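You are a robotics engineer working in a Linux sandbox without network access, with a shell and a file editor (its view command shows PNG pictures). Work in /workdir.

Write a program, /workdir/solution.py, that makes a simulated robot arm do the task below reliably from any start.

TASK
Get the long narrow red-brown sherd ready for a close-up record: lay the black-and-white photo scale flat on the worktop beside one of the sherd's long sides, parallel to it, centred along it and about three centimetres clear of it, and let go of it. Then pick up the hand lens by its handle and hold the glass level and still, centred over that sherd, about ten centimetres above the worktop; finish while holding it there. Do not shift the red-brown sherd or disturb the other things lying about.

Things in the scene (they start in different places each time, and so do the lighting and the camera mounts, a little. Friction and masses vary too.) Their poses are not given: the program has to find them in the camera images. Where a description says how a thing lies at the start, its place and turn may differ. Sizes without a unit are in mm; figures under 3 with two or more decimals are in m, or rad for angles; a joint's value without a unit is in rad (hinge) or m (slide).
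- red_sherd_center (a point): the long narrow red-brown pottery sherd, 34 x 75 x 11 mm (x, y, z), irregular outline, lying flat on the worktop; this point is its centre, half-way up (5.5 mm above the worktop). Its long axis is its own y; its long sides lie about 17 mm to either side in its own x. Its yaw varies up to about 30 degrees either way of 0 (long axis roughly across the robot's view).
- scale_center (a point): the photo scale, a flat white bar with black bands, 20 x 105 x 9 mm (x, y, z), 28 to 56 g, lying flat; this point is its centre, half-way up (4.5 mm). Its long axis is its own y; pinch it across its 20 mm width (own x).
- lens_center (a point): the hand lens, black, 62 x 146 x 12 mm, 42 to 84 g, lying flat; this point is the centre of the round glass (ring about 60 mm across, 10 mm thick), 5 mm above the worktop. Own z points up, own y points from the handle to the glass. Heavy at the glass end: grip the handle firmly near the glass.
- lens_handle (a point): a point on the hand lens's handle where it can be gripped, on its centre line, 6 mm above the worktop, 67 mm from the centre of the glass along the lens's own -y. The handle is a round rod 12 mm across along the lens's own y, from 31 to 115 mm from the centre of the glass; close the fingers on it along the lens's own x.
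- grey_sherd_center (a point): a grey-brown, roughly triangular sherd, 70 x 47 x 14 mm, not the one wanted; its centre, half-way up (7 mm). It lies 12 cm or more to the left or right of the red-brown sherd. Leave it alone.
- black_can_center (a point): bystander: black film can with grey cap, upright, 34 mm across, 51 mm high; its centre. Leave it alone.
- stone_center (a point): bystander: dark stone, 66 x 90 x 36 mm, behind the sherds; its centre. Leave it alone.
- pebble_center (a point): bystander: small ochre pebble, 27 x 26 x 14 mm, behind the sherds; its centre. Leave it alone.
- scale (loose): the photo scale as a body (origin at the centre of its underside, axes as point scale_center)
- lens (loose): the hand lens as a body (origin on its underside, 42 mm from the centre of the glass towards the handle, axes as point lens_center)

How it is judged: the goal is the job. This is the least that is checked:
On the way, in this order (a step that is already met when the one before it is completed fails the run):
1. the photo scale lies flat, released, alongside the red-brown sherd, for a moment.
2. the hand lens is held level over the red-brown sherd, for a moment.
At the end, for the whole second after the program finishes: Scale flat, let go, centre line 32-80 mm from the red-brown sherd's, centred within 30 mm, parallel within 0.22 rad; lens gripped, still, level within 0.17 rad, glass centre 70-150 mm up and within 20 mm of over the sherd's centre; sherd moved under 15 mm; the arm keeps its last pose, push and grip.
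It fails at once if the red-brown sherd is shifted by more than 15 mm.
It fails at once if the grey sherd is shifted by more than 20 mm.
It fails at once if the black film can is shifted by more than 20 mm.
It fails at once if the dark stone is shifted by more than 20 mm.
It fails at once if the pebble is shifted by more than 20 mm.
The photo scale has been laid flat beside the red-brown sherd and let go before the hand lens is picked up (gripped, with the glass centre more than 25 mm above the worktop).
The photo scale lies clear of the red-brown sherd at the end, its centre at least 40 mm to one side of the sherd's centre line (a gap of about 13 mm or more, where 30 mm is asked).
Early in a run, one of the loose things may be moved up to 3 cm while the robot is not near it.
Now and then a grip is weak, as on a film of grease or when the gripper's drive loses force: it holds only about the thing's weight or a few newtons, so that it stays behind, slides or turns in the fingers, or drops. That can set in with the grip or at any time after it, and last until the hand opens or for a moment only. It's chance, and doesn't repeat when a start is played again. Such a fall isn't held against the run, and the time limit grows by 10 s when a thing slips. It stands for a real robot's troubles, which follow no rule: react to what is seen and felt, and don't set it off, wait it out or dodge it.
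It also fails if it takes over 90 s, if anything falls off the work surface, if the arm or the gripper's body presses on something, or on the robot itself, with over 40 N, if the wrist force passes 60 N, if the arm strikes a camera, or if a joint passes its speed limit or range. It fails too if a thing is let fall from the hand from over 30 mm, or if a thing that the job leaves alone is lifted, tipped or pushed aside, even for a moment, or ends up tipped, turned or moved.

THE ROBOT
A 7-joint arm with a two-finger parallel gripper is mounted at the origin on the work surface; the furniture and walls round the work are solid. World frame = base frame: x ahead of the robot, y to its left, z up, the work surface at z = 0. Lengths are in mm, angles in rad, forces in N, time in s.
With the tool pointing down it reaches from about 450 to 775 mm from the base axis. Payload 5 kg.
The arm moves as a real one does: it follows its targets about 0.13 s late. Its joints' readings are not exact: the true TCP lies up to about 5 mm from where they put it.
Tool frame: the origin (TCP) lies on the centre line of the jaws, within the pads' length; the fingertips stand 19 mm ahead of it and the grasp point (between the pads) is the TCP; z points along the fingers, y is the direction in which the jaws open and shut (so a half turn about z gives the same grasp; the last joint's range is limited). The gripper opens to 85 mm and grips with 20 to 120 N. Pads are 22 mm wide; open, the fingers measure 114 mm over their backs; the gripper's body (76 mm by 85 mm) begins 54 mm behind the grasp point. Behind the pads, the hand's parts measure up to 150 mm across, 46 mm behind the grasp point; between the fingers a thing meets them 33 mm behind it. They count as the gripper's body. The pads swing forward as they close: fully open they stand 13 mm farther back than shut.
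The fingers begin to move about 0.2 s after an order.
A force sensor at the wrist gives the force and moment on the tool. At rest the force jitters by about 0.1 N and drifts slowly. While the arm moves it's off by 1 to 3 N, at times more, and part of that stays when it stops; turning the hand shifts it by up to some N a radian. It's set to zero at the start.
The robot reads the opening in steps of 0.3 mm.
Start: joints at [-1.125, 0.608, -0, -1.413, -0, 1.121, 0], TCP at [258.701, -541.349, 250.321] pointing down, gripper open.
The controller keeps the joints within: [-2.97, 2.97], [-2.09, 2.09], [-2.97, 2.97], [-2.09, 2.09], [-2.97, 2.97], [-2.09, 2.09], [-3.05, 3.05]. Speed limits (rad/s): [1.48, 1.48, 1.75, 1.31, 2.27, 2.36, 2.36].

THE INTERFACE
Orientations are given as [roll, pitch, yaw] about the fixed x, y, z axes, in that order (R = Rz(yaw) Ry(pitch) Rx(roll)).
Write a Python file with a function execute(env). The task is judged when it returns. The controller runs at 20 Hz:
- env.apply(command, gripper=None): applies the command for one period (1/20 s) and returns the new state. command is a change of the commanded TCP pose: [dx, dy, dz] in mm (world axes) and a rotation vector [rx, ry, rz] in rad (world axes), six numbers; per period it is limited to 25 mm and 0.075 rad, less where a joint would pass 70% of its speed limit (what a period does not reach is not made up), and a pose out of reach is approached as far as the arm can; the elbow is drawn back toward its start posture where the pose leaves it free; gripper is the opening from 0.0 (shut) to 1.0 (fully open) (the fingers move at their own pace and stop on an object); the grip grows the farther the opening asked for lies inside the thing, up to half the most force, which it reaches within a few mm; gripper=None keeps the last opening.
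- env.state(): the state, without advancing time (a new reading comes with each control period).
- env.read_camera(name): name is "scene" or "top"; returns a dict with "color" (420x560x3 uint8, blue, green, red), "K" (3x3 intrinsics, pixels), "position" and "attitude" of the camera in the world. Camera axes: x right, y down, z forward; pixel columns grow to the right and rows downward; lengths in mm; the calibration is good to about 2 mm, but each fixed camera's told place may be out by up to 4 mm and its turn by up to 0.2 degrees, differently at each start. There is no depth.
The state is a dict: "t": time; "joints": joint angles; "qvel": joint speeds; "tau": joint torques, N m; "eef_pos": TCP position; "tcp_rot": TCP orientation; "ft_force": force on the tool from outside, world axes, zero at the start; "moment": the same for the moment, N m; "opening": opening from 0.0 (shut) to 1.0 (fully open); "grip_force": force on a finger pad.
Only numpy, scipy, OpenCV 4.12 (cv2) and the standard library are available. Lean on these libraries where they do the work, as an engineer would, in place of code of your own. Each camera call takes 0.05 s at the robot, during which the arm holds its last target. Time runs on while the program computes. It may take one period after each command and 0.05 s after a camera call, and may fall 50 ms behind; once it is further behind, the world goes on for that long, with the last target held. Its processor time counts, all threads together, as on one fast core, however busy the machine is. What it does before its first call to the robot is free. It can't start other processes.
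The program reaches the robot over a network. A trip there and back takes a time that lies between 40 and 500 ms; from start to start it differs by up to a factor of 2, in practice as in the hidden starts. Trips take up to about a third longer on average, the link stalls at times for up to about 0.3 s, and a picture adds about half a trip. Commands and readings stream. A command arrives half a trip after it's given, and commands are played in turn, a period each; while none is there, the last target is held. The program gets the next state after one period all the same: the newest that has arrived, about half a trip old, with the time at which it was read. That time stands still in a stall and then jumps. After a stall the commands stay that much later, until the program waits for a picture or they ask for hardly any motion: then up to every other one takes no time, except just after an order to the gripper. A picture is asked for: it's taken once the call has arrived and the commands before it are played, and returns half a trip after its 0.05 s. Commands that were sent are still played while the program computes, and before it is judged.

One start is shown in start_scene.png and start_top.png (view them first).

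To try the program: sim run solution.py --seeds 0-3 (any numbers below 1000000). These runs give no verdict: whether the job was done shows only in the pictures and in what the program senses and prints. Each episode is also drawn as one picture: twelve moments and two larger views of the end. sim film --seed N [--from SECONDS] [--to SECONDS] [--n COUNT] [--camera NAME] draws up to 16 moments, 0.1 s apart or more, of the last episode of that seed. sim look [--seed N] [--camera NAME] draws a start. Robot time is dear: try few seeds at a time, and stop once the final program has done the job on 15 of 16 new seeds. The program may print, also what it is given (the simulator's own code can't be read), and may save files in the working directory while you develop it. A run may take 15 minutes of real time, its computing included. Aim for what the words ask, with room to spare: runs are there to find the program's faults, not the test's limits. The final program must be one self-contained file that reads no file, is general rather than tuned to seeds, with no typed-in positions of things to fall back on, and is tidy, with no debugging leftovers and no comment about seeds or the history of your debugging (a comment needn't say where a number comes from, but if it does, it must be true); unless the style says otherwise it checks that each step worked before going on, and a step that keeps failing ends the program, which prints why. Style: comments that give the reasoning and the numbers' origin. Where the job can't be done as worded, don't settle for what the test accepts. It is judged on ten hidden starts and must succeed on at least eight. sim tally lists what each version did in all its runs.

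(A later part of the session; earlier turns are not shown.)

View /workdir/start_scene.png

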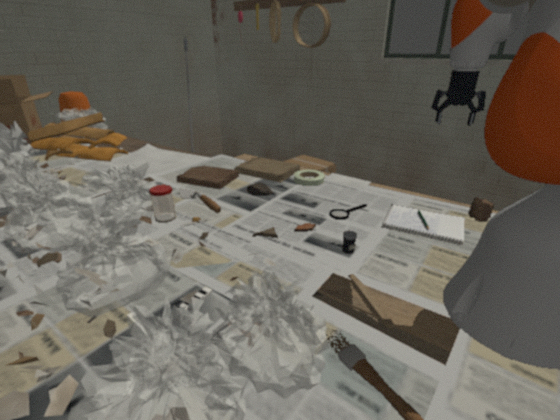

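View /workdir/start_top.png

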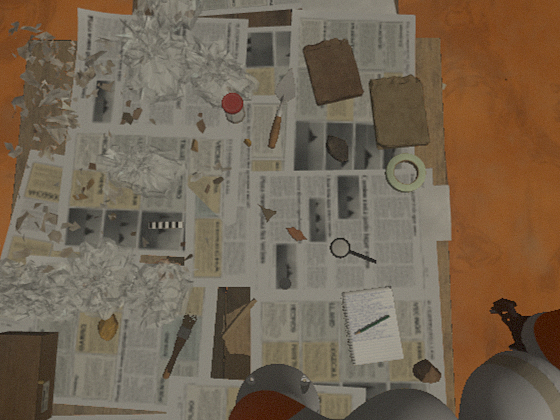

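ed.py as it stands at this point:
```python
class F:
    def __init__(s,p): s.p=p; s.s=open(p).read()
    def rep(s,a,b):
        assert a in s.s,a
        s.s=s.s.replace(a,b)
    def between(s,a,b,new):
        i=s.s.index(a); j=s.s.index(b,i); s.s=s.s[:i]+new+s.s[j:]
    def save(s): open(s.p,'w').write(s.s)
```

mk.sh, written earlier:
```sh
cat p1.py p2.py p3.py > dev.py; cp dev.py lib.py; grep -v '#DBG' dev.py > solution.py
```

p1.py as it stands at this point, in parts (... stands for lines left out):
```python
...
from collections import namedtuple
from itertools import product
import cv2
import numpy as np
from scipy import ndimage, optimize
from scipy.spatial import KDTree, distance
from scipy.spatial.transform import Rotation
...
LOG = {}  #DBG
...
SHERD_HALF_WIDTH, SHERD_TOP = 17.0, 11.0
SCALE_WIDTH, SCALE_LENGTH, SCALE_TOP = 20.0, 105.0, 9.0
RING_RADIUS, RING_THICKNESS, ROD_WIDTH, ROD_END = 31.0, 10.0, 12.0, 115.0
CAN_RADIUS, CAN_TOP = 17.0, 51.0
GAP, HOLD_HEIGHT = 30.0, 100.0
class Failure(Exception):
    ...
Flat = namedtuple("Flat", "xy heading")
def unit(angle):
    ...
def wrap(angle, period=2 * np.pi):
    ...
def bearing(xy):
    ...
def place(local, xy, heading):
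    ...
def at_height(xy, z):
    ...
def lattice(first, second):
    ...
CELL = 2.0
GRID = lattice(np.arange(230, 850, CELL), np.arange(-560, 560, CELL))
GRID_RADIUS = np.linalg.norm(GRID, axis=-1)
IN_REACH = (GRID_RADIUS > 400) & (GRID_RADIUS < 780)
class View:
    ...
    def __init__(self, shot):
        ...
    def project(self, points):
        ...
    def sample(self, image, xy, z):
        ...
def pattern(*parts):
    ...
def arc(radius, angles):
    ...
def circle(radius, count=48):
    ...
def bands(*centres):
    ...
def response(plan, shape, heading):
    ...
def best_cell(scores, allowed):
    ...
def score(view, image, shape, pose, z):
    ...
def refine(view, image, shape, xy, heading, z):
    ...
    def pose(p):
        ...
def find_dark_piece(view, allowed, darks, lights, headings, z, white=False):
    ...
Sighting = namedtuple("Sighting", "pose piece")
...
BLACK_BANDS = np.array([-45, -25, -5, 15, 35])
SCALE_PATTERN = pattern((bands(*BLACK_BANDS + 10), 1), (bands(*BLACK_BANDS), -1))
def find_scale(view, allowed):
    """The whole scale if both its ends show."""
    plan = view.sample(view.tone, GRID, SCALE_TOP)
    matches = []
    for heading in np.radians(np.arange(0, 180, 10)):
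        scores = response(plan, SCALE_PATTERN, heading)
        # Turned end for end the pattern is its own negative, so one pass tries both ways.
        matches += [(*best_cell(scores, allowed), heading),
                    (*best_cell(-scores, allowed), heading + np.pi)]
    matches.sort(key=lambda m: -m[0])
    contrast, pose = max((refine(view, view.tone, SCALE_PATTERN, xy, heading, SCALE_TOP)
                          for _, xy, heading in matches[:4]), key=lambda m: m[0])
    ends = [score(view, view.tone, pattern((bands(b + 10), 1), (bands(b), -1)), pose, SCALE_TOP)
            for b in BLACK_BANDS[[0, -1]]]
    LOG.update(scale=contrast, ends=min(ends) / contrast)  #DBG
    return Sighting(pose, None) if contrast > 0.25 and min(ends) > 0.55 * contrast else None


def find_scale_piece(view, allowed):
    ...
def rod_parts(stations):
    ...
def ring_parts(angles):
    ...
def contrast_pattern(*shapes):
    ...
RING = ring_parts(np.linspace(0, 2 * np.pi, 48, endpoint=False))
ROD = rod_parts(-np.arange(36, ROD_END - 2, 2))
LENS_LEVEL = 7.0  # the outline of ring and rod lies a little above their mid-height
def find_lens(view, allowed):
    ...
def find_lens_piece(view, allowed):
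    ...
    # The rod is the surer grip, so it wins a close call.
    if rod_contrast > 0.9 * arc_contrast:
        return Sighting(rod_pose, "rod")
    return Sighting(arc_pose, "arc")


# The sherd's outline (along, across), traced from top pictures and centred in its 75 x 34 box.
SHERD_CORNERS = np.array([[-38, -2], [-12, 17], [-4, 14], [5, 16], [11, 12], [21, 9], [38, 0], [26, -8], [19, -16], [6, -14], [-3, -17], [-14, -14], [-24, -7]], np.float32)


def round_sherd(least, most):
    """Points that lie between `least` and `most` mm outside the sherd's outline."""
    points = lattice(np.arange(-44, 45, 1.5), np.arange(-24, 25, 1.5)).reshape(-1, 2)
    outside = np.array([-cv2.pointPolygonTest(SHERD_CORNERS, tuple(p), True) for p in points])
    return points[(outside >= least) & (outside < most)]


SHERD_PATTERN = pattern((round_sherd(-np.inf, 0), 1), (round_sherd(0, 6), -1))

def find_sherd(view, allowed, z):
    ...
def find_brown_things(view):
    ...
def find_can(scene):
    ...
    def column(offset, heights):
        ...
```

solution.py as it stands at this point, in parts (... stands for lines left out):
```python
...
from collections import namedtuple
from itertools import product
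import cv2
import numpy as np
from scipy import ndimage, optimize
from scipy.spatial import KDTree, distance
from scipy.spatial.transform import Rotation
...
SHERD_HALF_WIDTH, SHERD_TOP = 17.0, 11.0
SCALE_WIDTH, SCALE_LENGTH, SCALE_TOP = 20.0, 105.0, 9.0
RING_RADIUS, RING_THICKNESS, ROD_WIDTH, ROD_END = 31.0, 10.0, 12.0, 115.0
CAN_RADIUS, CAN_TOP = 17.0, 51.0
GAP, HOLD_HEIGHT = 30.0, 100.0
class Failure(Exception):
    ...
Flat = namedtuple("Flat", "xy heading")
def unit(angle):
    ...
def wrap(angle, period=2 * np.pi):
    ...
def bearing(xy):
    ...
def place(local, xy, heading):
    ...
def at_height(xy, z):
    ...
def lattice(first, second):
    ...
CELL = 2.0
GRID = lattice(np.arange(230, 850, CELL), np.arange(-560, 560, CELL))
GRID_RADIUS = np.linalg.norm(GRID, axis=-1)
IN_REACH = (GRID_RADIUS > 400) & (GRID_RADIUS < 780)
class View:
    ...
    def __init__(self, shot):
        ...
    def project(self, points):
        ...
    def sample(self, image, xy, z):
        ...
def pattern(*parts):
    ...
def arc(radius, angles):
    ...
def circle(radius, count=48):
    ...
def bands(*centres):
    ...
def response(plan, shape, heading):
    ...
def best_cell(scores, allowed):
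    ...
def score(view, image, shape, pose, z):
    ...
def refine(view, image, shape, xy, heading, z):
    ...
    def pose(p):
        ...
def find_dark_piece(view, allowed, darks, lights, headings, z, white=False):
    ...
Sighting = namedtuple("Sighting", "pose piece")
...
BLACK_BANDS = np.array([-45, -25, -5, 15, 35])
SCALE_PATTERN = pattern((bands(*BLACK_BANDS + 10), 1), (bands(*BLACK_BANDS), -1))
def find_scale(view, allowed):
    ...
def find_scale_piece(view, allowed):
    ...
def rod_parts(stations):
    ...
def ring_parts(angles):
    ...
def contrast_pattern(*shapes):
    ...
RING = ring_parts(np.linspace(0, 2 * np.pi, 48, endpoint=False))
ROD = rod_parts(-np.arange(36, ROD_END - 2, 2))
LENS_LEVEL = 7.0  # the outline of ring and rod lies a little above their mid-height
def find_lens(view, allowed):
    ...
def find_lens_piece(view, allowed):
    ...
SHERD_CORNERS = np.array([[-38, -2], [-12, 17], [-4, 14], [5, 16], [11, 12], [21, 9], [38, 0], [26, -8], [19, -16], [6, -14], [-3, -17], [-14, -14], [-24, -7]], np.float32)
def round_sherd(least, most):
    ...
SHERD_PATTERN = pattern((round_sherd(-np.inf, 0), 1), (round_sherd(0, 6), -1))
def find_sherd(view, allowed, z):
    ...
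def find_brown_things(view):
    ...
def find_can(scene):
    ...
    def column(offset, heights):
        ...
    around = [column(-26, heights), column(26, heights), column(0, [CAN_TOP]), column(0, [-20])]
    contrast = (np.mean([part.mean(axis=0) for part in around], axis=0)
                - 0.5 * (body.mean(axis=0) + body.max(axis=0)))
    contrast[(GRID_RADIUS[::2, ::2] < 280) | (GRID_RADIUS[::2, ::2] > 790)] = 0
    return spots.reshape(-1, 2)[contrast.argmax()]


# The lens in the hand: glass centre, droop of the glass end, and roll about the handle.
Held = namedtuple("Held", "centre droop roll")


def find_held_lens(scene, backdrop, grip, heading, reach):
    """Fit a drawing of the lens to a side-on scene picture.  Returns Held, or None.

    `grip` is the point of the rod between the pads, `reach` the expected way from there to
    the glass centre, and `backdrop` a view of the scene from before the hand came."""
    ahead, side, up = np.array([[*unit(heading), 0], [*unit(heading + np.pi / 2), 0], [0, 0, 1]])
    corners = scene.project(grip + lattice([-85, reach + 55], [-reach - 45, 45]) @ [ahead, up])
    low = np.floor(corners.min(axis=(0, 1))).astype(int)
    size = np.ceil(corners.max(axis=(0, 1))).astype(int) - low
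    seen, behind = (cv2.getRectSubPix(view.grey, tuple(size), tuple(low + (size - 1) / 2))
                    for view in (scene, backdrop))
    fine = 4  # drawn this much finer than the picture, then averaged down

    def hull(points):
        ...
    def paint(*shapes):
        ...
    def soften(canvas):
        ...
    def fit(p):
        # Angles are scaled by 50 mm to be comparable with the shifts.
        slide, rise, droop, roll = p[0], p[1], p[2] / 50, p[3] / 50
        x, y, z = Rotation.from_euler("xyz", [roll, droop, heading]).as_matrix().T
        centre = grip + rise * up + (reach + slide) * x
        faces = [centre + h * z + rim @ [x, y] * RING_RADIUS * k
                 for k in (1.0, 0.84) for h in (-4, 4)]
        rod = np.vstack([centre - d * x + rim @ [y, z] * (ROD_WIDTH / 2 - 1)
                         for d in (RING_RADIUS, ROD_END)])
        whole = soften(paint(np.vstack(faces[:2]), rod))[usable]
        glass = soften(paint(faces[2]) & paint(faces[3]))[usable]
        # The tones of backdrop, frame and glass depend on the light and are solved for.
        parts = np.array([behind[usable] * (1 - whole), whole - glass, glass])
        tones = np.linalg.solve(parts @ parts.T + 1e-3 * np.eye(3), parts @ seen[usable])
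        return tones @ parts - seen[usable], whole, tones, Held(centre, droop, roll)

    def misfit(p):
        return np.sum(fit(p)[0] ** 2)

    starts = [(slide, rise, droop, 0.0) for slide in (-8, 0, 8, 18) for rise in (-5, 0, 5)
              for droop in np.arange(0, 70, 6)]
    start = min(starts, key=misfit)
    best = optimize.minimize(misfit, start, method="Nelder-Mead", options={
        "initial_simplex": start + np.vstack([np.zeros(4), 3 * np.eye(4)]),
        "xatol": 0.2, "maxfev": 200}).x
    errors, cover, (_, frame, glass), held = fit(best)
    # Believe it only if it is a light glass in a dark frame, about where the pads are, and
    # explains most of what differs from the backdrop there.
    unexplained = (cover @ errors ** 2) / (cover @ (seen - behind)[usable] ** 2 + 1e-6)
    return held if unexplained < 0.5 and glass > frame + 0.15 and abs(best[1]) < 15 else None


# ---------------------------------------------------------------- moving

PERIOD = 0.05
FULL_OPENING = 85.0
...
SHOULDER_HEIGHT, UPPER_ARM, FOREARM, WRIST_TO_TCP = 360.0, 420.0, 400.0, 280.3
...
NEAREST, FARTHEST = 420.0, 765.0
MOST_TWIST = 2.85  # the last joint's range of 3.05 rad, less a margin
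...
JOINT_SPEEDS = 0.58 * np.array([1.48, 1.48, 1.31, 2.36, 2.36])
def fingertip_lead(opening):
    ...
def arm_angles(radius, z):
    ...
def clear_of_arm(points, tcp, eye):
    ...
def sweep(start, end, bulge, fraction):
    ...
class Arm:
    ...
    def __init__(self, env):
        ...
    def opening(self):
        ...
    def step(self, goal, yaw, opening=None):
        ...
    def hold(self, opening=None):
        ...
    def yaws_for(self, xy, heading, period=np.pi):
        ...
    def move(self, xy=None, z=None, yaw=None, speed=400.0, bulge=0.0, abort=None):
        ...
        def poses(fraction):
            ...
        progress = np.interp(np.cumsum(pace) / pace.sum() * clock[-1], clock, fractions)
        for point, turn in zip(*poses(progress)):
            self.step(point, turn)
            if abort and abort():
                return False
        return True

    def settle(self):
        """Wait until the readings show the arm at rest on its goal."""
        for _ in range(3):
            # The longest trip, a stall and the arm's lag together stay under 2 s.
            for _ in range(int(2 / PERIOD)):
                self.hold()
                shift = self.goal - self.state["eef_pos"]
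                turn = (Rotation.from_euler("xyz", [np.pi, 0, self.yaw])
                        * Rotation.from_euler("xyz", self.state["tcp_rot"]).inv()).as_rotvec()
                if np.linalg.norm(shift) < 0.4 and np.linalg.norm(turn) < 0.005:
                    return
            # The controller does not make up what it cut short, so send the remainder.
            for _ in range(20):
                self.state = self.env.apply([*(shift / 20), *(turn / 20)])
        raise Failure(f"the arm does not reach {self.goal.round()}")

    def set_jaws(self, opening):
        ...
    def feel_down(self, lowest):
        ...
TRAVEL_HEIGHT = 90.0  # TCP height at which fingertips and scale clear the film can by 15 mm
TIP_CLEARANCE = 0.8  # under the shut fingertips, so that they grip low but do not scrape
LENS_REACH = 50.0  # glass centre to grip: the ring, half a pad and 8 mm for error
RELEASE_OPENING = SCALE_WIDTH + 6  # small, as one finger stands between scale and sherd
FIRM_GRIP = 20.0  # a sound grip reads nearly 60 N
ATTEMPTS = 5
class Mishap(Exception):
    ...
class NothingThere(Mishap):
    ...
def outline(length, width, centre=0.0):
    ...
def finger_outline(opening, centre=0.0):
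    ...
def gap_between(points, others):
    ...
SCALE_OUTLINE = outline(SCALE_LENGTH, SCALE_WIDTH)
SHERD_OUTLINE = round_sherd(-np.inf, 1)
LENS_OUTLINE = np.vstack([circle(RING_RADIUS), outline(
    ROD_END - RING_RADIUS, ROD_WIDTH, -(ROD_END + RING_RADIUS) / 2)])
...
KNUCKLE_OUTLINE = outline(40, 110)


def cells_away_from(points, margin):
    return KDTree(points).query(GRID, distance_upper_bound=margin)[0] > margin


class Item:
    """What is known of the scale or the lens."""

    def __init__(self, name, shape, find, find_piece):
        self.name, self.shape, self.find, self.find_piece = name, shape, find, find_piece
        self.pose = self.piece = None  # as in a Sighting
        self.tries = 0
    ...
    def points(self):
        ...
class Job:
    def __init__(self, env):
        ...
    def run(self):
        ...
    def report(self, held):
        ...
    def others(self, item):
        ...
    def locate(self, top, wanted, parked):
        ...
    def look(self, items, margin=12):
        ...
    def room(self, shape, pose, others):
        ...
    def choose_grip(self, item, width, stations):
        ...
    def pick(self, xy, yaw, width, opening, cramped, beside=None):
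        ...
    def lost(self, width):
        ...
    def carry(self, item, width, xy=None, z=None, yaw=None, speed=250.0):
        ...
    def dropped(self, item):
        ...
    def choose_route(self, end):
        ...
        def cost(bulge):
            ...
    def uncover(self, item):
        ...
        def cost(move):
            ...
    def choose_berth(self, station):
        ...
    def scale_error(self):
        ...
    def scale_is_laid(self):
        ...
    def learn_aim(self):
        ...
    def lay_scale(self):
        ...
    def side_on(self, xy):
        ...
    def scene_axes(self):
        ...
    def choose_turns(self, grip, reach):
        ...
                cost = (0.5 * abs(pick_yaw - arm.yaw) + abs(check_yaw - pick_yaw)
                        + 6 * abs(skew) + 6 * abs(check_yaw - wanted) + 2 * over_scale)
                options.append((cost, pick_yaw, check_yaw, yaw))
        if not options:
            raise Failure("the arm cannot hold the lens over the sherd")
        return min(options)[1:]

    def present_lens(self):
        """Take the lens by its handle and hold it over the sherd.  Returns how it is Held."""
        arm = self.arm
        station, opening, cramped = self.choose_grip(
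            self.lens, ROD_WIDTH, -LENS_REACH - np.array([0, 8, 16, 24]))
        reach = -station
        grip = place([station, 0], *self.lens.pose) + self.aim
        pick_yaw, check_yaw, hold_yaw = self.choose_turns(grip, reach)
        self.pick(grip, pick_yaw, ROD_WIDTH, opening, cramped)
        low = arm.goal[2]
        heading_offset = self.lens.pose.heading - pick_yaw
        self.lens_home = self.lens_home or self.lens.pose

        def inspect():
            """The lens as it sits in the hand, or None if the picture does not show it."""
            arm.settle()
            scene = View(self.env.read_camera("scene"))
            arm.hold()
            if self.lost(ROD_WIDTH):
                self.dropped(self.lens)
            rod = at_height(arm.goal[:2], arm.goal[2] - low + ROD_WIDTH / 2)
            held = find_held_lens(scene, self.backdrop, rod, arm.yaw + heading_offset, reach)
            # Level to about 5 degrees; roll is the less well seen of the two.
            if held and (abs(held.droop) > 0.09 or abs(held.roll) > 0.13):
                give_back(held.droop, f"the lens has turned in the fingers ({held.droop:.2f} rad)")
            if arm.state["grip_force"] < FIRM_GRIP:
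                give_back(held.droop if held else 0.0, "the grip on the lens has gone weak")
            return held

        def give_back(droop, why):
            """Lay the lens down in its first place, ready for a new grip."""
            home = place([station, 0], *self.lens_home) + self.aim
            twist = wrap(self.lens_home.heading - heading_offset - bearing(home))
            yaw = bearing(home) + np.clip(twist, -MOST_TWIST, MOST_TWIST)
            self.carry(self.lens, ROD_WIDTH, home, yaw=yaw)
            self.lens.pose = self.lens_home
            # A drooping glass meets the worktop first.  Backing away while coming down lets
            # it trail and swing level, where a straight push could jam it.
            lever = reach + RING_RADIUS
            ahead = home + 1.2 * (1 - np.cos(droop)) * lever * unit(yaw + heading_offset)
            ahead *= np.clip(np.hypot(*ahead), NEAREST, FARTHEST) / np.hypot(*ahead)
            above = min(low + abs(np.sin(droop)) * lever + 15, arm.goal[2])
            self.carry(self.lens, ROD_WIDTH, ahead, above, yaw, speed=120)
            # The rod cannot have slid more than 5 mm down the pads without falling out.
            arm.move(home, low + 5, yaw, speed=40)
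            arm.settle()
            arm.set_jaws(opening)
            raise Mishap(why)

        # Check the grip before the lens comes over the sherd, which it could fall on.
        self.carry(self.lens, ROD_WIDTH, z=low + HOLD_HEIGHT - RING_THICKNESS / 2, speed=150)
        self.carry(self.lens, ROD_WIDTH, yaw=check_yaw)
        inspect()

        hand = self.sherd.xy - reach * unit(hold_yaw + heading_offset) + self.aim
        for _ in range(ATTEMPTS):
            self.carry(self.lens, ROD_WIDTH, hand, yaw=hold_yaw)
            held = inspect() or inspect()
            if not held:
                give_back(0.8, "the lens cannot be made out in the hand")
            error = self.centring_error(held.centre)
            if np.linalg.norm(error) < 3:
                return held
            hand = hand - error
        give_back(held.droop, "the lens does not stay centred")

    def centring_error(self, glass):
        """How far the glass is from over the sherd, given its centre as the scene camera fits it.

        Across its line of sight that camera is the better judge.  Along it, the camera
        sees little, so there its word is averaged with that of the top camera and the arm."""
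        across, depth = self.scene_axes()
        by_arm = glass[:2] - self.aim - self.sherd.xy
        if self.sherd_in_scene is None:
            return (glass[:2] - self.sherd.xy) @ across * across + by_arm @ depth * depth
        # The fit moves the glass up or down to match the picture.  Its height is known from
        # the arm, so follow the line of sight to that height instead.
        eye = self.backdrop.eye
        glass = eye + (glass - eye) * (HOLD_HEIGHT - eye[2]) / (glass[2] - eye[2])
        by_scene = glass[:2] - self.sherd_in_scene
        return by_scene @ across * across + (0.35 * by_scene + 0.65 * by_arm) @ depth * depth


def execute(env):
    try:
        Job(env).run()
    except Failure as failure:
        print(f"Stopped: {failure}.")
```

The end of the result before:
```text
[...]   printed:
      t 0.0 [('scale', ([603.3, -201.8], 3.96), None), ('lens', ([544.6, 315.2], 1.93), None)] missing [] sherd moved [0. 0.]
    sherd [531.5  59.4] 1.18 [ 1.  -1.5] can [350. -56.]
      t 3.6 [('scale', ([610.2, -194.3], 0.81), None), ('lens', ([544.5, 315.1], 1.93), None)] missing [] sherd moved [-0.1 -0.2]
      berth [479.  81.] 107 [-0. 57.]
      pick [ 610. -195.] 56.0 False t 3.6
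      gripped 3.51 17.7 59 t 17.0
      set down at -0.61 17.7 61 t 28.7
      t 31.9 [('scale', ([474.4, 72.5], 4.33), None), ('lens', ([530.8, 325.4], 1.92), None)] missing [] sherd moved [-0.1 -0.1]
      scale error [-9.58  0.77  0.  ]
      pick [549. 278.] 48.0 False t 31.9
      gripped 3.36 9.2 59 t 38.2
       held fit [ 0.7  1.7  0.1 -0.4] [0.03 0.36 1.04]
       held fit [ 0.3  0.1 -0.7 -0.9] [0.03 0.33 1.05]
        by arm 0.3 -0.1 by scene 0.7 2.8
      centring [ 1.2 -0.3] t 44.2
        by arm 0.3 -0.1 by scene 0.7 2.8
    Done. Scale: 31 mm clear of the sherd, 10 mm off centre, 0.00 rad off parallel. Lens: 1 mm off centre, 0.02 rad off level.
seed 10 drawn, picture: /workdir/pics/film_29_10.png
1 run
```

```bash
cd /workdir; cat > t10.py <<'E'
from lib import *
import pickle
from multiprocessing import Pool
def one(a):
    v=View(a[1]); s=find_scale(v,IN_REACH)
    if not s: return None
    p=s.pose; im=v.sample(v.colour,place(lattice(np.arange(-20,20,.5),np.arange(-75,65,.5))[...,::-1],*p),9)
    m=lambda c:v.sample(v.colour,place(lattice(np.add.outer(c,[-2,0,2]).ravel(),np.linspace(-6,6,7)),*p),9).mean((0,1))
    w=m([-35,-15,5,25]); 
    return a[0][7:10],im,np.linalg.norm(m([48])-w),np.linalg.norm(m([-58])-w)
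R=[r for r in Pool(4).map(one,pickle.load(open('data/looks.pk','rb'))) if r]
R.sort(key=lambda r:r[3]-r[2]); print([(r[0],round(float(r[2]),2),round(float(r[3]),2)) for r in R[:23]])
t=[np.clip(r[1]*180,0,255).astype('u1') for r in R[:23]]+[np.clip(np.mean([r[1] for r in R],0)*180,0,255).astype('u1')]
cv2.imwrite('m0.png',cv2.resize(np.vstack([np.hstack(t[j:j+4]) for j in range(0,24,4)]),None,fx=1.5,fy=1.5))
E
python3 t10.py
```

View /workdir/m0.png

```text
[('234', 0.82, 0.05), ('132', 0.3, 0.01), ('205', 0.22, 0.06), ('229', 0.22, 0.1), ('233', 0.23, 0.16), ('235', 0.14, 0.07), ('259', 0.61, 0.62), ('106', 0.02, 0.04), ('257', 0.28, 0.32), ('239', 0.23, 0.28), ('117', 0.08, 0.14), ('223', 0.13, 0.18), ('156', 0.12, 0.18), ('121', 0.11, 0.19), ('238', 0.12, 0.2), ('178', 0.23, 0.35), ('135', 0.16, 0.29), ('170', 0.06, 0.2), ('151', 0.22, 0.36), ('199', 0.04, 0.19), ('158', 0.48, 0.64), ('165', 0.06, 0.23), ('258', 0.04, 0.21)]
```

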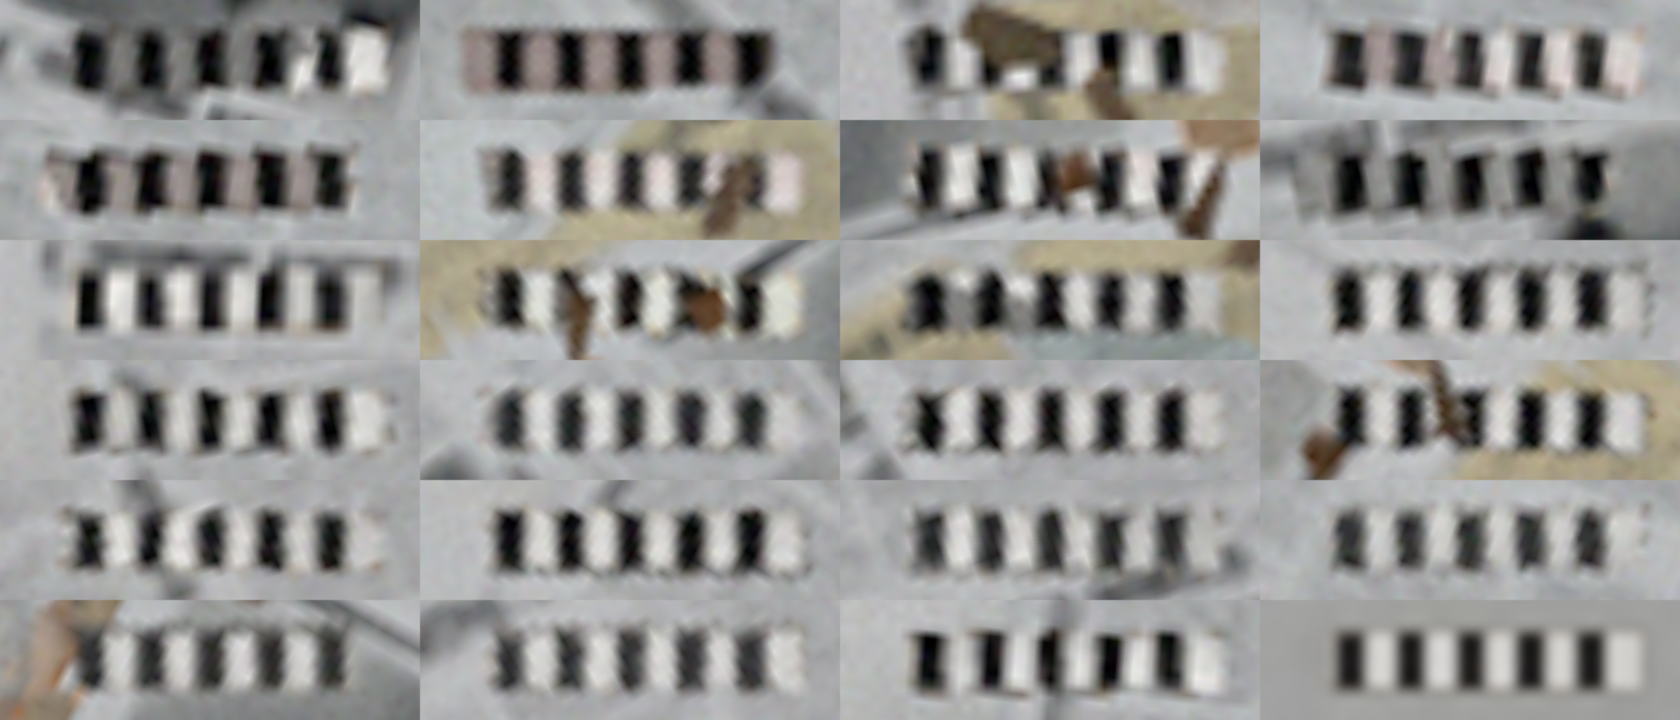

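```bash
cd /workdir; python3 - <<'E'
from ed import F
f=F('p1.py')
f.rep('''    ends = [score(view''','''
    # The black bands look the same from either end, and in shadow the white end may be darker
    # than the paper.  It is the end whose colour matches the white band next to it.
    def colour(along):
        patch = place(lattice(along + np.array([-2, 0, 2]), np.linspace(-6, 6, 7)), *pose)
        return view.sample(view.colour, patch, SCALE_TOP).mean(axis=(0, 1))

    if np.linalg.norm(colour(-58) - colour(-35)) < np.linalg.norm(colour(48) - colour(25)):
        pose = Flat(place([2 * BLACK_BANDS.mean(), 0], *pose), pose.heading + np.pi)
    ends = [score(view''')
f.between("SHERD_CORNERS = ","\n\n\ndef round_sherd",'''SHERD_CORNERS = np.array([[-38, -2], [-12, 17], [-4, 14], [5, 16], [11, 12], [21, 9], [38, 0],
                          [26, -8], [19, -16], [6, -14], [-3, -17], [-14, -14], [-24, -7]],
                         np.float32)''')
f.save()
E
sh mk.sh; python3 t10.py; python3 t8.py | grep -E "^[0-9]+ scale|low whole (sc|en)"
h(){ (cat dev.py; sed "s/@MODE@/$2/" harness.py) > h$1.py; sim run h$1.py --seeds $1; }
h 10 "lens 5 14 11.75"
```

```bash
cd /workdir; python3 t10.py >/dev/null
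```

View /workdir/m0.png

```text
[('205', 0.22, 0.06), ('229', 0.22, 0.1), ('239', 0.28, 0.23), ('259', 0.62, 0.61), ('106', 0.02, 0.04), ('257', 0.28, 0.32), ('117', 0.08, 0.14), ('223', 0.13, 0.18), ('156', 0.12, 0.18), ('233', 0.16, 0.23), ('121', 0.11, 0.19), ('238', 0.12, 0.2), ('178', 0.23, 0.35), ('135', 0.16, 0.29), ('170', 0.06, 0.2), ('151', 0.22, 0.36), ('199', 0.04, 0.19), ('158', 0.48, 0.64), ('165', 0.06, 0.23), ('258', 0.04, 0.21), ('111', 0.07, 0.24), ('133', 0.09, 0.26), ('198', 0.02, 0.2)]
low whole scale [('173', 0.33), ('116', 0.33), ('177', 0.36), ('214', 0.37), ('190', 0.39), ('158', 0.4), ('199', 0.4), ('220', 0.4)]
low whole ends [('137', 0.64), ('225', 0.66), ('239', 0.68), ('177', 0.78), ('158', 0.79), ('233', 0.8), ('157', 0.82), ('215', 0.84)]
100 scale scale 0.19 ends 0.36 band 0.57
109 scale scale 0.38 ends -0.08 band 0.68
126 scale scale 0.31 ends -0.05 band 0.67
134 scale scale 0.17 ends 0.40 band 0.59
136 scale scale 0.45 ends 0.25 band 0.68
166 scale scale 0.49 ends 0.30 band 0.71
167 scale scale 0.44 ends 0.18 band 0.67
187 scale scale 0.18 ends -0.01 band 0.46
193 scale scale 0.21 ends -0.11 band 0.39
213 scale scale 0.14 ends 0.18 band 0.38
217 scale scale 0.37 ends 0.52 band 0.73
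224 scale scale 0.16 ends 0.50 band 0.59
235 scale scale 0.39 ends 0.34 band 0.65
252 scale scale 0.24 ends 0.10 band 0.45
seed 10: ran (45.46 s, 1.23 s of it while the program computed)
  peaks (forces smoothed over 0.04 s; joint_speed as a share of its limit): {'wrist_N': 22.08, 'joint_speed': 0.56}
  printed:
      t 0.0 [('scale', ([603.3, -201.8], 3.96), None), ('lens', ([544.6, 315.2], 1.93), None)] missing [] sherd moved [0. 0.]
    sherd [531.5  59.4] 1.18 [ 1.  -1.5] can [350. -56.]
      t 3.6 [('scale', ([603.4, -201.7], 3.95), None), ('lens', ([544.6, 315.2], 1.93), None)] missing [] sherd moved [ 0.1 -0.1]
      berth [479.  81.] 107 [-0. 57.]
      pick [ 604. -202.] 56.0 False t 3.6
      gripped 3.48 17.7 59 t 16.7
      set down at -0.57 17.7 59 t 28.2
      t 31.4 [('scale', ([478.3, 81.8], 4.31), None), ('lens', ([530.8, 325.4], 1.92), None)] missing [] sherd moved [-0.  -0.1]
      scale error [ 0.55  0.73 -0.02]
      pick [549. 278.] 48.0 False t 31.4
      gripped 3.34 9.2 59 t 38.1
       held fit [ 0.7  1.8  0.2 -0.4] [0.03 0.36 1.04]
       held fit [ 0.1  1.2  0.4 -0.6] [0.04 0.33 1.04]
        by arm 0.1 -0.0 by scene 0.6 2.8
      centring [ 1.1 -0.4] t 43.9
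        by arm 0.1 -0.0 by scene 0.6 2.8
    Done. Scale: 31 mm clear of the sherd, 1 mm off centre, 0.02 rad off parallel. Lens: 1 mm off centre, 0.02 rad off level.
seed 10 drawn, picture: /workdir/pics/film_30_10.png
1 run
```

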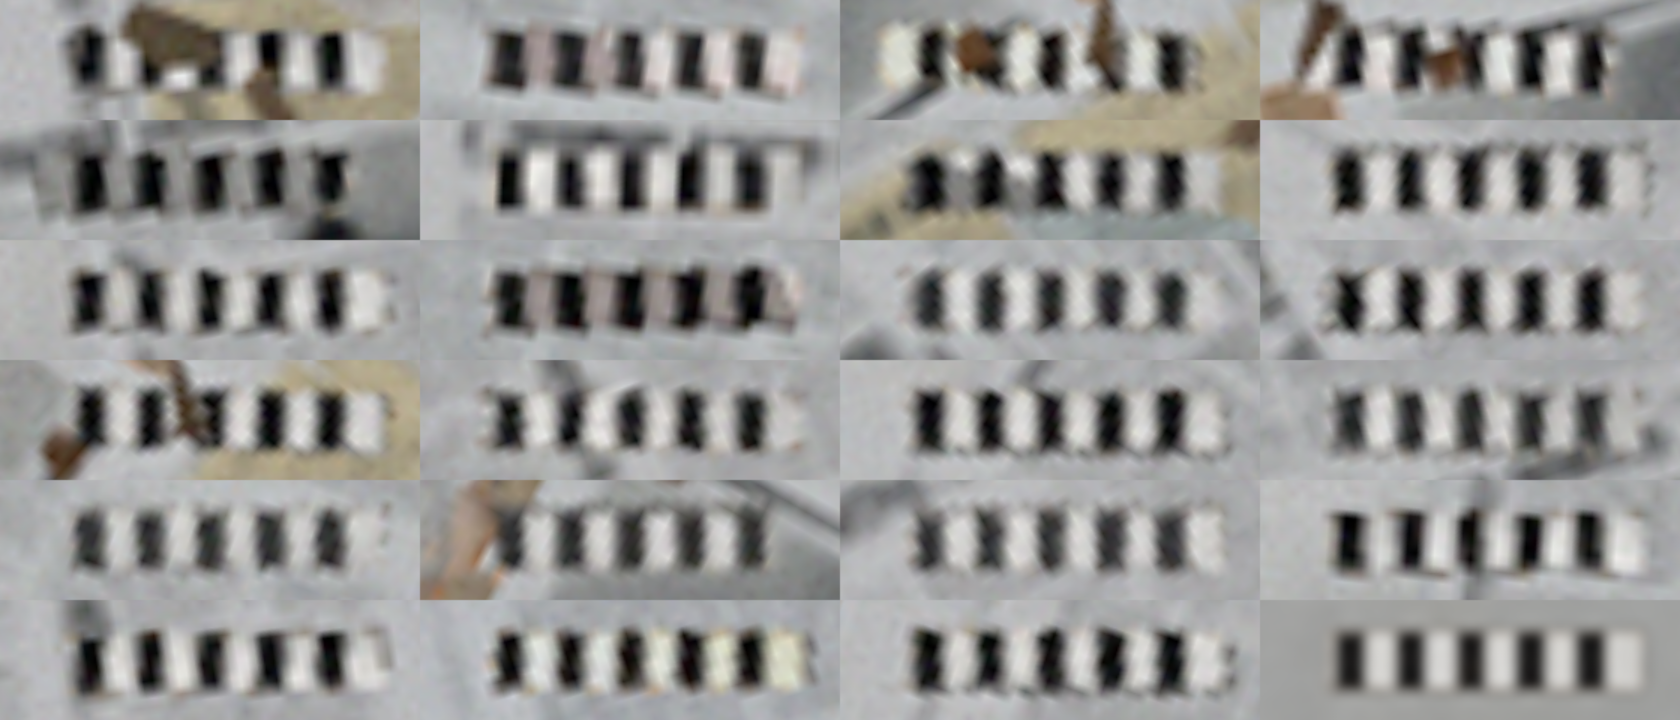

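```bash
cd /workdir; cat > harness.py <<'E'


_execute = execute
def execute(env):
    """Development only: skip the scale, and ease our own grip step by step until the lens droops."""
    j = Job(env); j.look([j.lens]); orig = Job.carry; st = {"done": False}
    def carry(self, item, width, xy=None, *a, **k):
        if xy is not None and not st["done"]:
            st["done"] = True; arm = self.arm
            for o in np.arange(11.75, 12.1, .025):
                for _ in range(4): arm.hold(o)
                for _ in range(6): arm.hold(11.2)
                h = find_held_lens(View(env.read_camera("scene")), self.backdrop, at_height(arm.goal[:2], 101), arm.yaw + wrap(j.lens.pose.heading - st["y"]), 50)
                print(round(o, 3))
                if not h or h.droop > .6: break
            arm.set_jaws(0)
        return orig(self, item, width, xy, *a, **k)
    op = Job.pick
    def pick(self, xy, yaw, *a): st["y"] = yaw; return op(self, xy, yaw, *a)
    Job.carry = carry; Job.pick = pick
    try: j.present_lens()
    except Mishap as m:
        print(m, j.arm.state["t"]); j.arm.move(z=90); j.look([j.lens], 50)
E
cat dev.py harness.py > h.py; sim run h.py --seeds 3
```

```text
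seed 3: stopped at 28.48 s: the force at the wrist passed 60 N (28.48 s, 0.82 s of it while the program computed)
  peaks (forces smoothed over 0.04 s; joint_speed as a share of its limit): {'wrist_N': 61.28, 'joint_speed': 0.48}
  printed:
      t 0.0 [('scale', ([556.5, 317.4], 5.75), None), ('lens', ([525.2, -310.8], 5.35), None)] missing [] sherd moved [0. 0.]
    sherd [ 605.8 -103.2] 1.87 [3.3 1.9] can [362.  24.]
      t 3.0 [('scale', ([556.6, 317.5], 5.74), None), ('lens', ([525.3, -310.7], 5.35), None)] missing [] sherd moved [-0.2  0.5]
      pick [ 497. -269.] 48.0 False t 3.0
      gripped 2.99 9.2 58 t 15.3
       held fit [-3.7  2.   0.5 -1.7] [0.03 0.17 1.08]
       held fit [-3.9  2.1  1.1 -1.3] [0.03 0.16 1.09]
    11.75
       held fit [-4.   2.3  3.1 -1.8] [0.03 0.15 1.06]
    11.775
       held fit [-6.9 -1.7 25.9  2.2] [0.04 0.17 1.3 ]
    11.8
       held fit [ 35.4  -0.9  73.8 -74.6] [0.41 0.65 0.88]
    11.825
       held fit [-28.4 -28.4  70.6  11.2] [0.02 0.12 0.  ]
       held fit [-34.3 -34.7  66.3   3. ] [0.02 0.12 0.  ]
seed 3 drawn, picture: /workdir/pics/film_31_3.png
1 run
```

```bash
cd /workdir; sim film --seed 3 --from 20 --to 28.4 --n 12; python3 -c "
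import cv2,numpy as np
im=cv2.imread('pics/part_2_3.png');h,w=im.shape[:2];H,W=h//3,w//4
t=[cv2.resize(im[r*H+55:r*H+135,c*W+120:c*W+220],None,fx=4.5,fy=4.5,interpolation=cv2.INTER_CUBIC) for r in range(3) for c in range(4)]
cv2.imwrite('m0.png',cv2.convertScaleAbs(np.vstack([np.hstack(t[j:j+4]) for j in (0,4,8)]),alpha=1.4))"
```

View /workdir/m0.png

```text
picture: /workdir/pics/part_2_3.png
```

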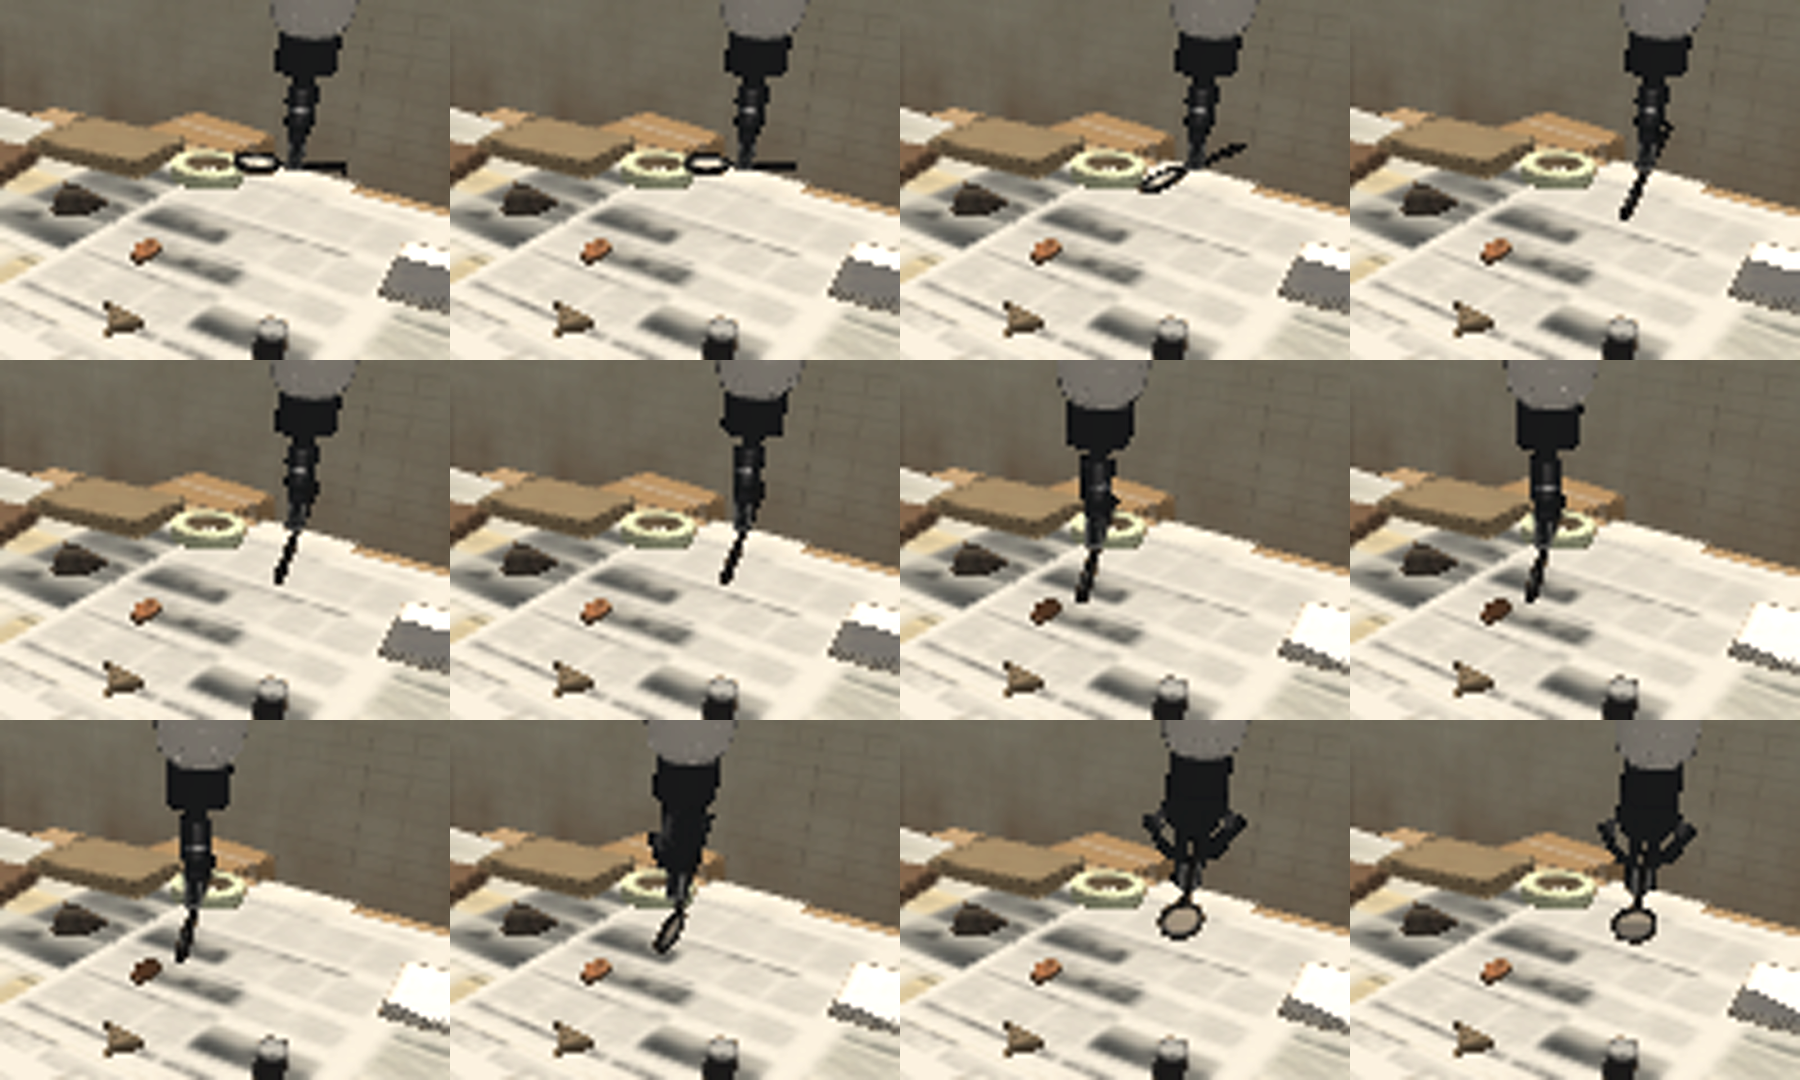

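```bash
cd /workdir; python3 - <<'E'
from ed import F
f=F('p2.py')
f.rep('''# The lens in the hand: glass centre, droop of the glass end, and roll about the handle.
Held = namedtuple("Held", "centre droop roll")''','''# The lens in the hand: the glass centre, its distance from the grip, the droop of the glass
# end, and the roll about the handle.
Held = namedtuple("Held", "centre reach droop roll")''')
f.rep("Held(centre, droop, roll)","Held(centre, reach + slide, droop, roll)")
f.rep("[-reach - 45, 45]","[-reach - 70, 45]")
f.between("    starts = [","    errors, cover",'''    starts = [(slide, rise, droop, 0.0) for slide in (-8, 0, 8, 18, 30) for rise in (-5, 0, 5)
              for droop in np.arange(0, 82, 5)]
    start = min(starts, key=misfit)
    # The rod is between the pads, so only calibration errors can shift it up or down.
    best = optimize.minimize(
        misfit, start, method="Nelder-Mead", bounds=[(-20, 50), (-9, 9), (-25, 90), (-40, 40)],
        options={"initial_simplex": start + np.vstack([np.zeros(4), 3 * np.eye(4)]),
                 "xatol": 0.2, "maxfev": 200}).x
''')
f.rep('''    # Believe it only if it is a light glass in a dark frame, about where the pads are, and
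    # explains most of what differs from the backdrop there.
''','''    # Believe it only if it explains most of what differs from the backdrop there, and is a
    # light glass in a dark frame.  A lens that hangs steeply is edge-on and shows no glass.
''')
f.rep("    return held if unexplained < 0.5 and glass > frame + 0.15 and abs(best[1]) < 15 else None","    lens_like = frame < 0.5 and (glass > frame + 0.15 or held.droop > 0.7)\n    return held if unexplained < 0.5 and lens_like else None")
f.save()
f=F('p3.py')
f.rep('''    def settle(self):''','''    def follow(self, points, speed):
        """Send a slow move along a line of (x, y, z) points, keeping the yaw."""
        way = np.concatenate([[0], np.cumsum(np.linalg.norm(np.diff(points, axis=0), axis=1))])
        for done in np.linspace(0, way[-1], int(way[-1] / speed / PERIOD) + 2):
            self.step(np.array([np.interp(done, way, axis) for axis in points.T]), self.yaw)

    def settle(self):''')
f.between("    def present_lens(self):","    def centring_error",'''    def present_lens(self):
        """Take the lens by its handle and hold it over the sherd.  Returns how it is Held."""
        arm = self.arm
        station, opening, cramped = self.choose_grip(
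            self.lens, ROD_WIDTH, -LENS_REACH - np.array([0, 8, 16, 24]))
        xy = place([station, 0], *self.lens.pose) + self.aim
        pick_yaw, check_yaw, hold_yaw = self.choose_turns(xy, -station)
        self.pick(xy, pick_yaw, ROD_WIDTH, opening, cramped)
        grip = LensGrip(-station, self.lens.pose.heading - pick_yaw, arm.goal[2])
        self.lens_home = self.lens_home or self.lens.pose

        # Check the grip before the lens comes over the sherd, which it could fall on.
        self.carry(self.lens, ROD_WIDTH, z=grip.low + HOLD_HEIGHT - RING_THICKNESS / 2, speed=150)
        self.carry(self.lens, ROD_WIDTH, yaw=check_yaw)
        self.inspect(grip)

        hand = self.sherd.xy - grip.reach * unit(hold_yaw + grip.turn) + self.aim
        for _ in range(ATTEMPTS):
            self.carry(self.lens, ROD_WIDTH, hand, yaw=hold_yaw)
            held = self.inspect(grip) or self.inspect(grip)
            if not held:
                self.give_back(grip, None, "the lens cannot be made out in the hand")
            error = self.centring_error(held.centre)
            print("  centring", error.round(1), "t %.1f" % arm.state["t"])  #DBG
            if np.linalg.norm(error) < 3:
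                return held
            hand = hand - error
        self.give_back(grip, held, "the lens does not stay centred")

    def inspect(self, grip):
        """The lens as it sits in the hand, or None if the picture does not show it.
        One that is not level, or not firmly held, is put down again."""
        arm = self.arm
        arm.settle()
        scene = View(self.env.read_camera("scene"))
        rod = at_height(arm.goal[:2], arm.goal[2] - grip.low + ROD_WIDTH / 2)
        held = find_held_lens(scene, self.backdrop, rod, arm.yaw + grip.turn, grip.reach)
        arm.hold()
        if self.lost(ROD_WIDTH):
            self.dropped(self.lens)
        # Level to about 5 degrees; roll is the less well seen of the two.
        if held and (abs(held.droop) > 0.09 or abs(held.roll) > 0.13):
            self.give_back(grip, held, f"the lens has turned in the fingers ({held.droop:.2f} rad)")
        if arm.state["grip_force"] < FIRM_GRIP:
            self.give_back(grip, held, "the grip on the lens has gone weak")
        return held

    def give_back(self, grip, held, why):
        """Lay the lens down near its first place, and give up this try.

        A drooping glass meets the worktop first, and a straight push would jam it.  So the
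        hand backs away a little faster than the swing needs, and the glass trails level."""
        arm = self.arm
        # If it was not made out, assume that it hangs steeply and has slid.
        droop, reach = (abs(held.droop), held.reach) if held else (1.4, grip.reach + 12)
        lever = reach + RING_RADIUS
        # The hand's heights over its gripping height.  The 6 mm allow for the fit's error,
        # and the rod cannot have slid more than 5 mm down the pads without falling out.
        heights = np.linspace(5, lever * np.sin(droop) + 6, 30)
        tilts = np.minimum(np.arcsin(np.minimum((heights + 6) / lever, 1)), droop + 0.15)
        leads = np.cumsum(np.minimum(1.2 * np.tan(tilts), 4)) * (heights[1] - heights[0])

        twist = wrap(self.lens_home.heading - grip.turn - bearing(self.lens_home.xy))
        yaw = bearing(self.lens_home.xy) + np.clip(twist, 0.2 - MOST_TWIST, MOST_TWIST - 0.2)
        heading = yaw + grip.turn
        front = max(leads[-1] + lever * np.cos(droop), lever)
        swept = outline(front + ROD_END - reach, 2 * RING_RADIUS, (front - ROD_END + reach) / 2)

        def cost(shift):
            ends = place([[0, 0], [leads[-1], 0]], home + shift, heading)
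            radii = np.linalg.norm(ends, axis=1)
            if radii.min() < NEAREST + 10 or radii.max() > FARTHEST - 20:
                return np.inf
            room = self.room(swept, Flat(ends[0], heading), self.others(self.lens))
            return 0.1 * np.linalg.norm(shift) - min(room, 20)

        home = place([-reach, 0], self.lens_home.xy, heading)
        end = home + min(np.vstack([circle(r, 8) for r in (0, 30, 60, 100)]), key=cost)
        path = at_height(end + self.aim + np.outer(leads, unit(heading)), grip.low + heights)[::-1]

        # Travel with the lowest point above the film can.
        self.carry(self.lens, ROD_WIDTH, z=max(path[0, 2] + CAN_TOP + 5, arm.goal[2]))
        self.carry(self.lens, ROD_WIDTH, path[0, :2], yaw=yaw)
        self.carry(self.lens, ROD_WIDTH, z=path[0, 2], speed=120)
        self.lens.pose = Flat(place([reach, 0], end, heading), heading)
        # The grip grows by about 20 N per mm ordered, so this leaves some 15 N: enough to
        # carry the lens, and little enough for it to swing and slide.
        arm.set_jaws(ROD_WIDTH - 0.8)
        arm.follow(path, 70)
        arm.settle()
        print("  given back", arm.opening, arm.state["grip_force"], arm.state["ft_force"].round(1), arm.state["t"])  #DBG
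        arm.set_jaws(ROD_WIDTH + 20)
        raise Mishap(why)

''')
f.rep('''class Item:''','''# How the lens was gripped: the way from the grip to the glass centre, the lens's heading less
# the tool's yaw, and the TCP's height while the lens lay on the worktop.
LensGrip = namedtuple("LensGrip", "reach turn low")


class Item:''')
f.save()
E
sh mk.sh; awk 'length>100' solution.py
sed -i 's/np.arange(11.75, 12.1, .025)/np.arange(11.775, 12.1, .012)/; s/h.droop > .6/h.droop > .9/' harness.py
cat dev.py harness.py > h.py; sim run h.py --seeds 1-3
```

```text
seed 1: ran (42.84 s, 1.77 s of it while the program computed)
  peaks (forces smoothed over 0.04 s; joint_speed as a share of its limit): {'wrist_N': 18.65, 'joint_speed': 0.46}
  printed:
      t 0.0 [('scale', ([606.8, -274.0], 3.08), None), ('lens', ([500.5, 227.4], 2.97), None)] missing [] sherd moved [0. 0.]
    sherd [629.5 -76. ] 2.07 [0.4 2.7] can [386.   0.]
      t 4.7 [('scale', ([598.0, -292.3], 3.07), None), ('lens', ([500.5, 227.4], 2.97), None)] missing [] sherd moved [-0.1  0. ]
      pick [550. 220.] 48.0 False t 4.7
      gripped 3.14 9.2 59 t 16.5
       held fit [-1.5 -1.6  0.3 -0.6] [0.05 0.22 1.08]
       held fit [-1.5 -1.4  0.5 -0.7] [0.05 0.22 1.08]
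    11.775
       held fit [-1.6 -1.5  0.7 -0.1] [0.05 0.23 1.07]
    11.787
       held fit [-1.7 -1.3  5.9 -0.4] [0.05 0.22 1.06]
    11.799
       held fit [-2.  -1.6 27.2 -0.1] [0.04 0.22 1.03]
    11.811
       held fit [ 0.8 -1.1 73.7  1.2] [0.05 0.14 0.  ]
    11.823
       held fit [ 9.1  4.9 73.8 -0.5] [0.03 0.16 0.  ]
      given back 11.233138173302109 12.01602816581726 [0.3 0.7 1.5] 38.0333
    the lens has turned in the fingers (1.48 rad) 38.6833
      t 40.7 [('scale', ([597.9, -292.3], 3.07), None), ('lens', ([578.0, 298.2], 2.96), None)] missing [] sherd moved [-0.2  0.5]
seed 2: ran (41.5 s, 1.88 s of it while the program computed)
  peaks (forces smoothed over 0.04 s; joint_speed as a share of its limit): {'wrist_N': 15.91, 'joint_speed': 0.57}
  printed:
      t 0.0 [('scale', ([614.1, -265.9], 0.51), None), ('lens', ([525.3, 373.8], 1.18), None)] missing [] sherd moved [0. 0.]
    sherd [554.8   4.9] 0.74 [-9.7  8.8] can [338.  24.]
      t 5.2 [('scale', ([614.0, -265.8], 0.51), None), ('lens', ([525.3, 373.8], 1.18), None)] missing ['lens'] sherd moved [0.2 0. ]
      t 7.2 [('scale', ([614.2, -265.8], 0.51), None), ('lens', ([534.6, 401.1], 1.18), None)] missing [] sherd moved [0.  0.1]
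      pick [514. 356.] 48.0 False t 7.2
      gripped 3.29 9.2 59 t 20.1
       held fit [-0.2 -4.4  0.5  0.2] [0.05 0.22 1.05]
       held fit [-0.4 -5.2 16.   0.4] [0.05 0.23 1.11]
    11.775
       held fit [-0.  -9.  56.3 -1.8] [0.14 0.27 1.09]
    11.787
       held fit [-1.9 -9.  57.8 -0.6] [0.09 0.25 1.14]
      given back 11.233138173302109 11.934609711170197 [-0.3  0.2  1.3] 36.5667
    the lens has turned in the fingers (1.16 rad) 37.2333
      t 39.2 [('scale', ([614.1, -265.9], 0.51), None), ('lens', ([539.0, 376.4], 1.18), None)] missing [] sherd moved [0.1 0.1]
seed 3: ran (34.77 s, 1.48 s of it while the program computed)
  peaks (forces smoothed over 0.04 s; joint_speed as a share of its limit): {'wrist_N': 21.37, 'joint_speed': 0.48}
  printed:
      t 0.0 [('scale', ([556.5, 317.4], 5.75), None), ('lens', ([525.2, -310.8], 5.35), None)] missing [] sherd moved [0. 0.]
    sherd [ 605.8 -103.2] 1.87 [3.3 1.9] can [362.  24.]
      t 3.0 [('scale', ([556.6, 317.4], 5.74), None), ('lens', ([525.2, -310.7], 5.35), None)] missing [] sherd moved [0.1 0.2]
      pick [ 497. -269.] 48.0 False t 3.0
      gripped 3.02 9.2 58 t 15.2
       held fit [-4.   2.   0.5 -1.7] [0.03 0.17 1.09]
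       held fit [-5.6  1.2 10.2 -0.7] [0.03 0.18 1.1 ]
    11.775
       held fit [-5.  -0.3 19.7  1.2] [0.05 0.19 1.22]
    11.787
       held fit [-10.9  -6.2  47.2   1.3] [0.03 0.19 1.42]
    11.799
       held fit [-9.4 -6.9 46.4  2.7] [0.05 0.19 1.42]
      given back 11.233138173302109 11.84881255030632 [ 0.  -0.3  1. ] 29.975
    the lens has turned in the fingers (0.93 rad) 30.675
      t 32.5 [('scale', ([536.7, 318.0], 5.74), None), ('lens', ([530.3, -323.6], 5.35), None)] missing [] sherd moved [-0. -0.]
seed 1 drawn, picture: /workdir/pics/film_34_1.png
seed 2 drawn, picture: /workdir/pics/film_34_2.png
seed 3 drawn, picture: /workdir/pics/film_34_3.png
3 run
```

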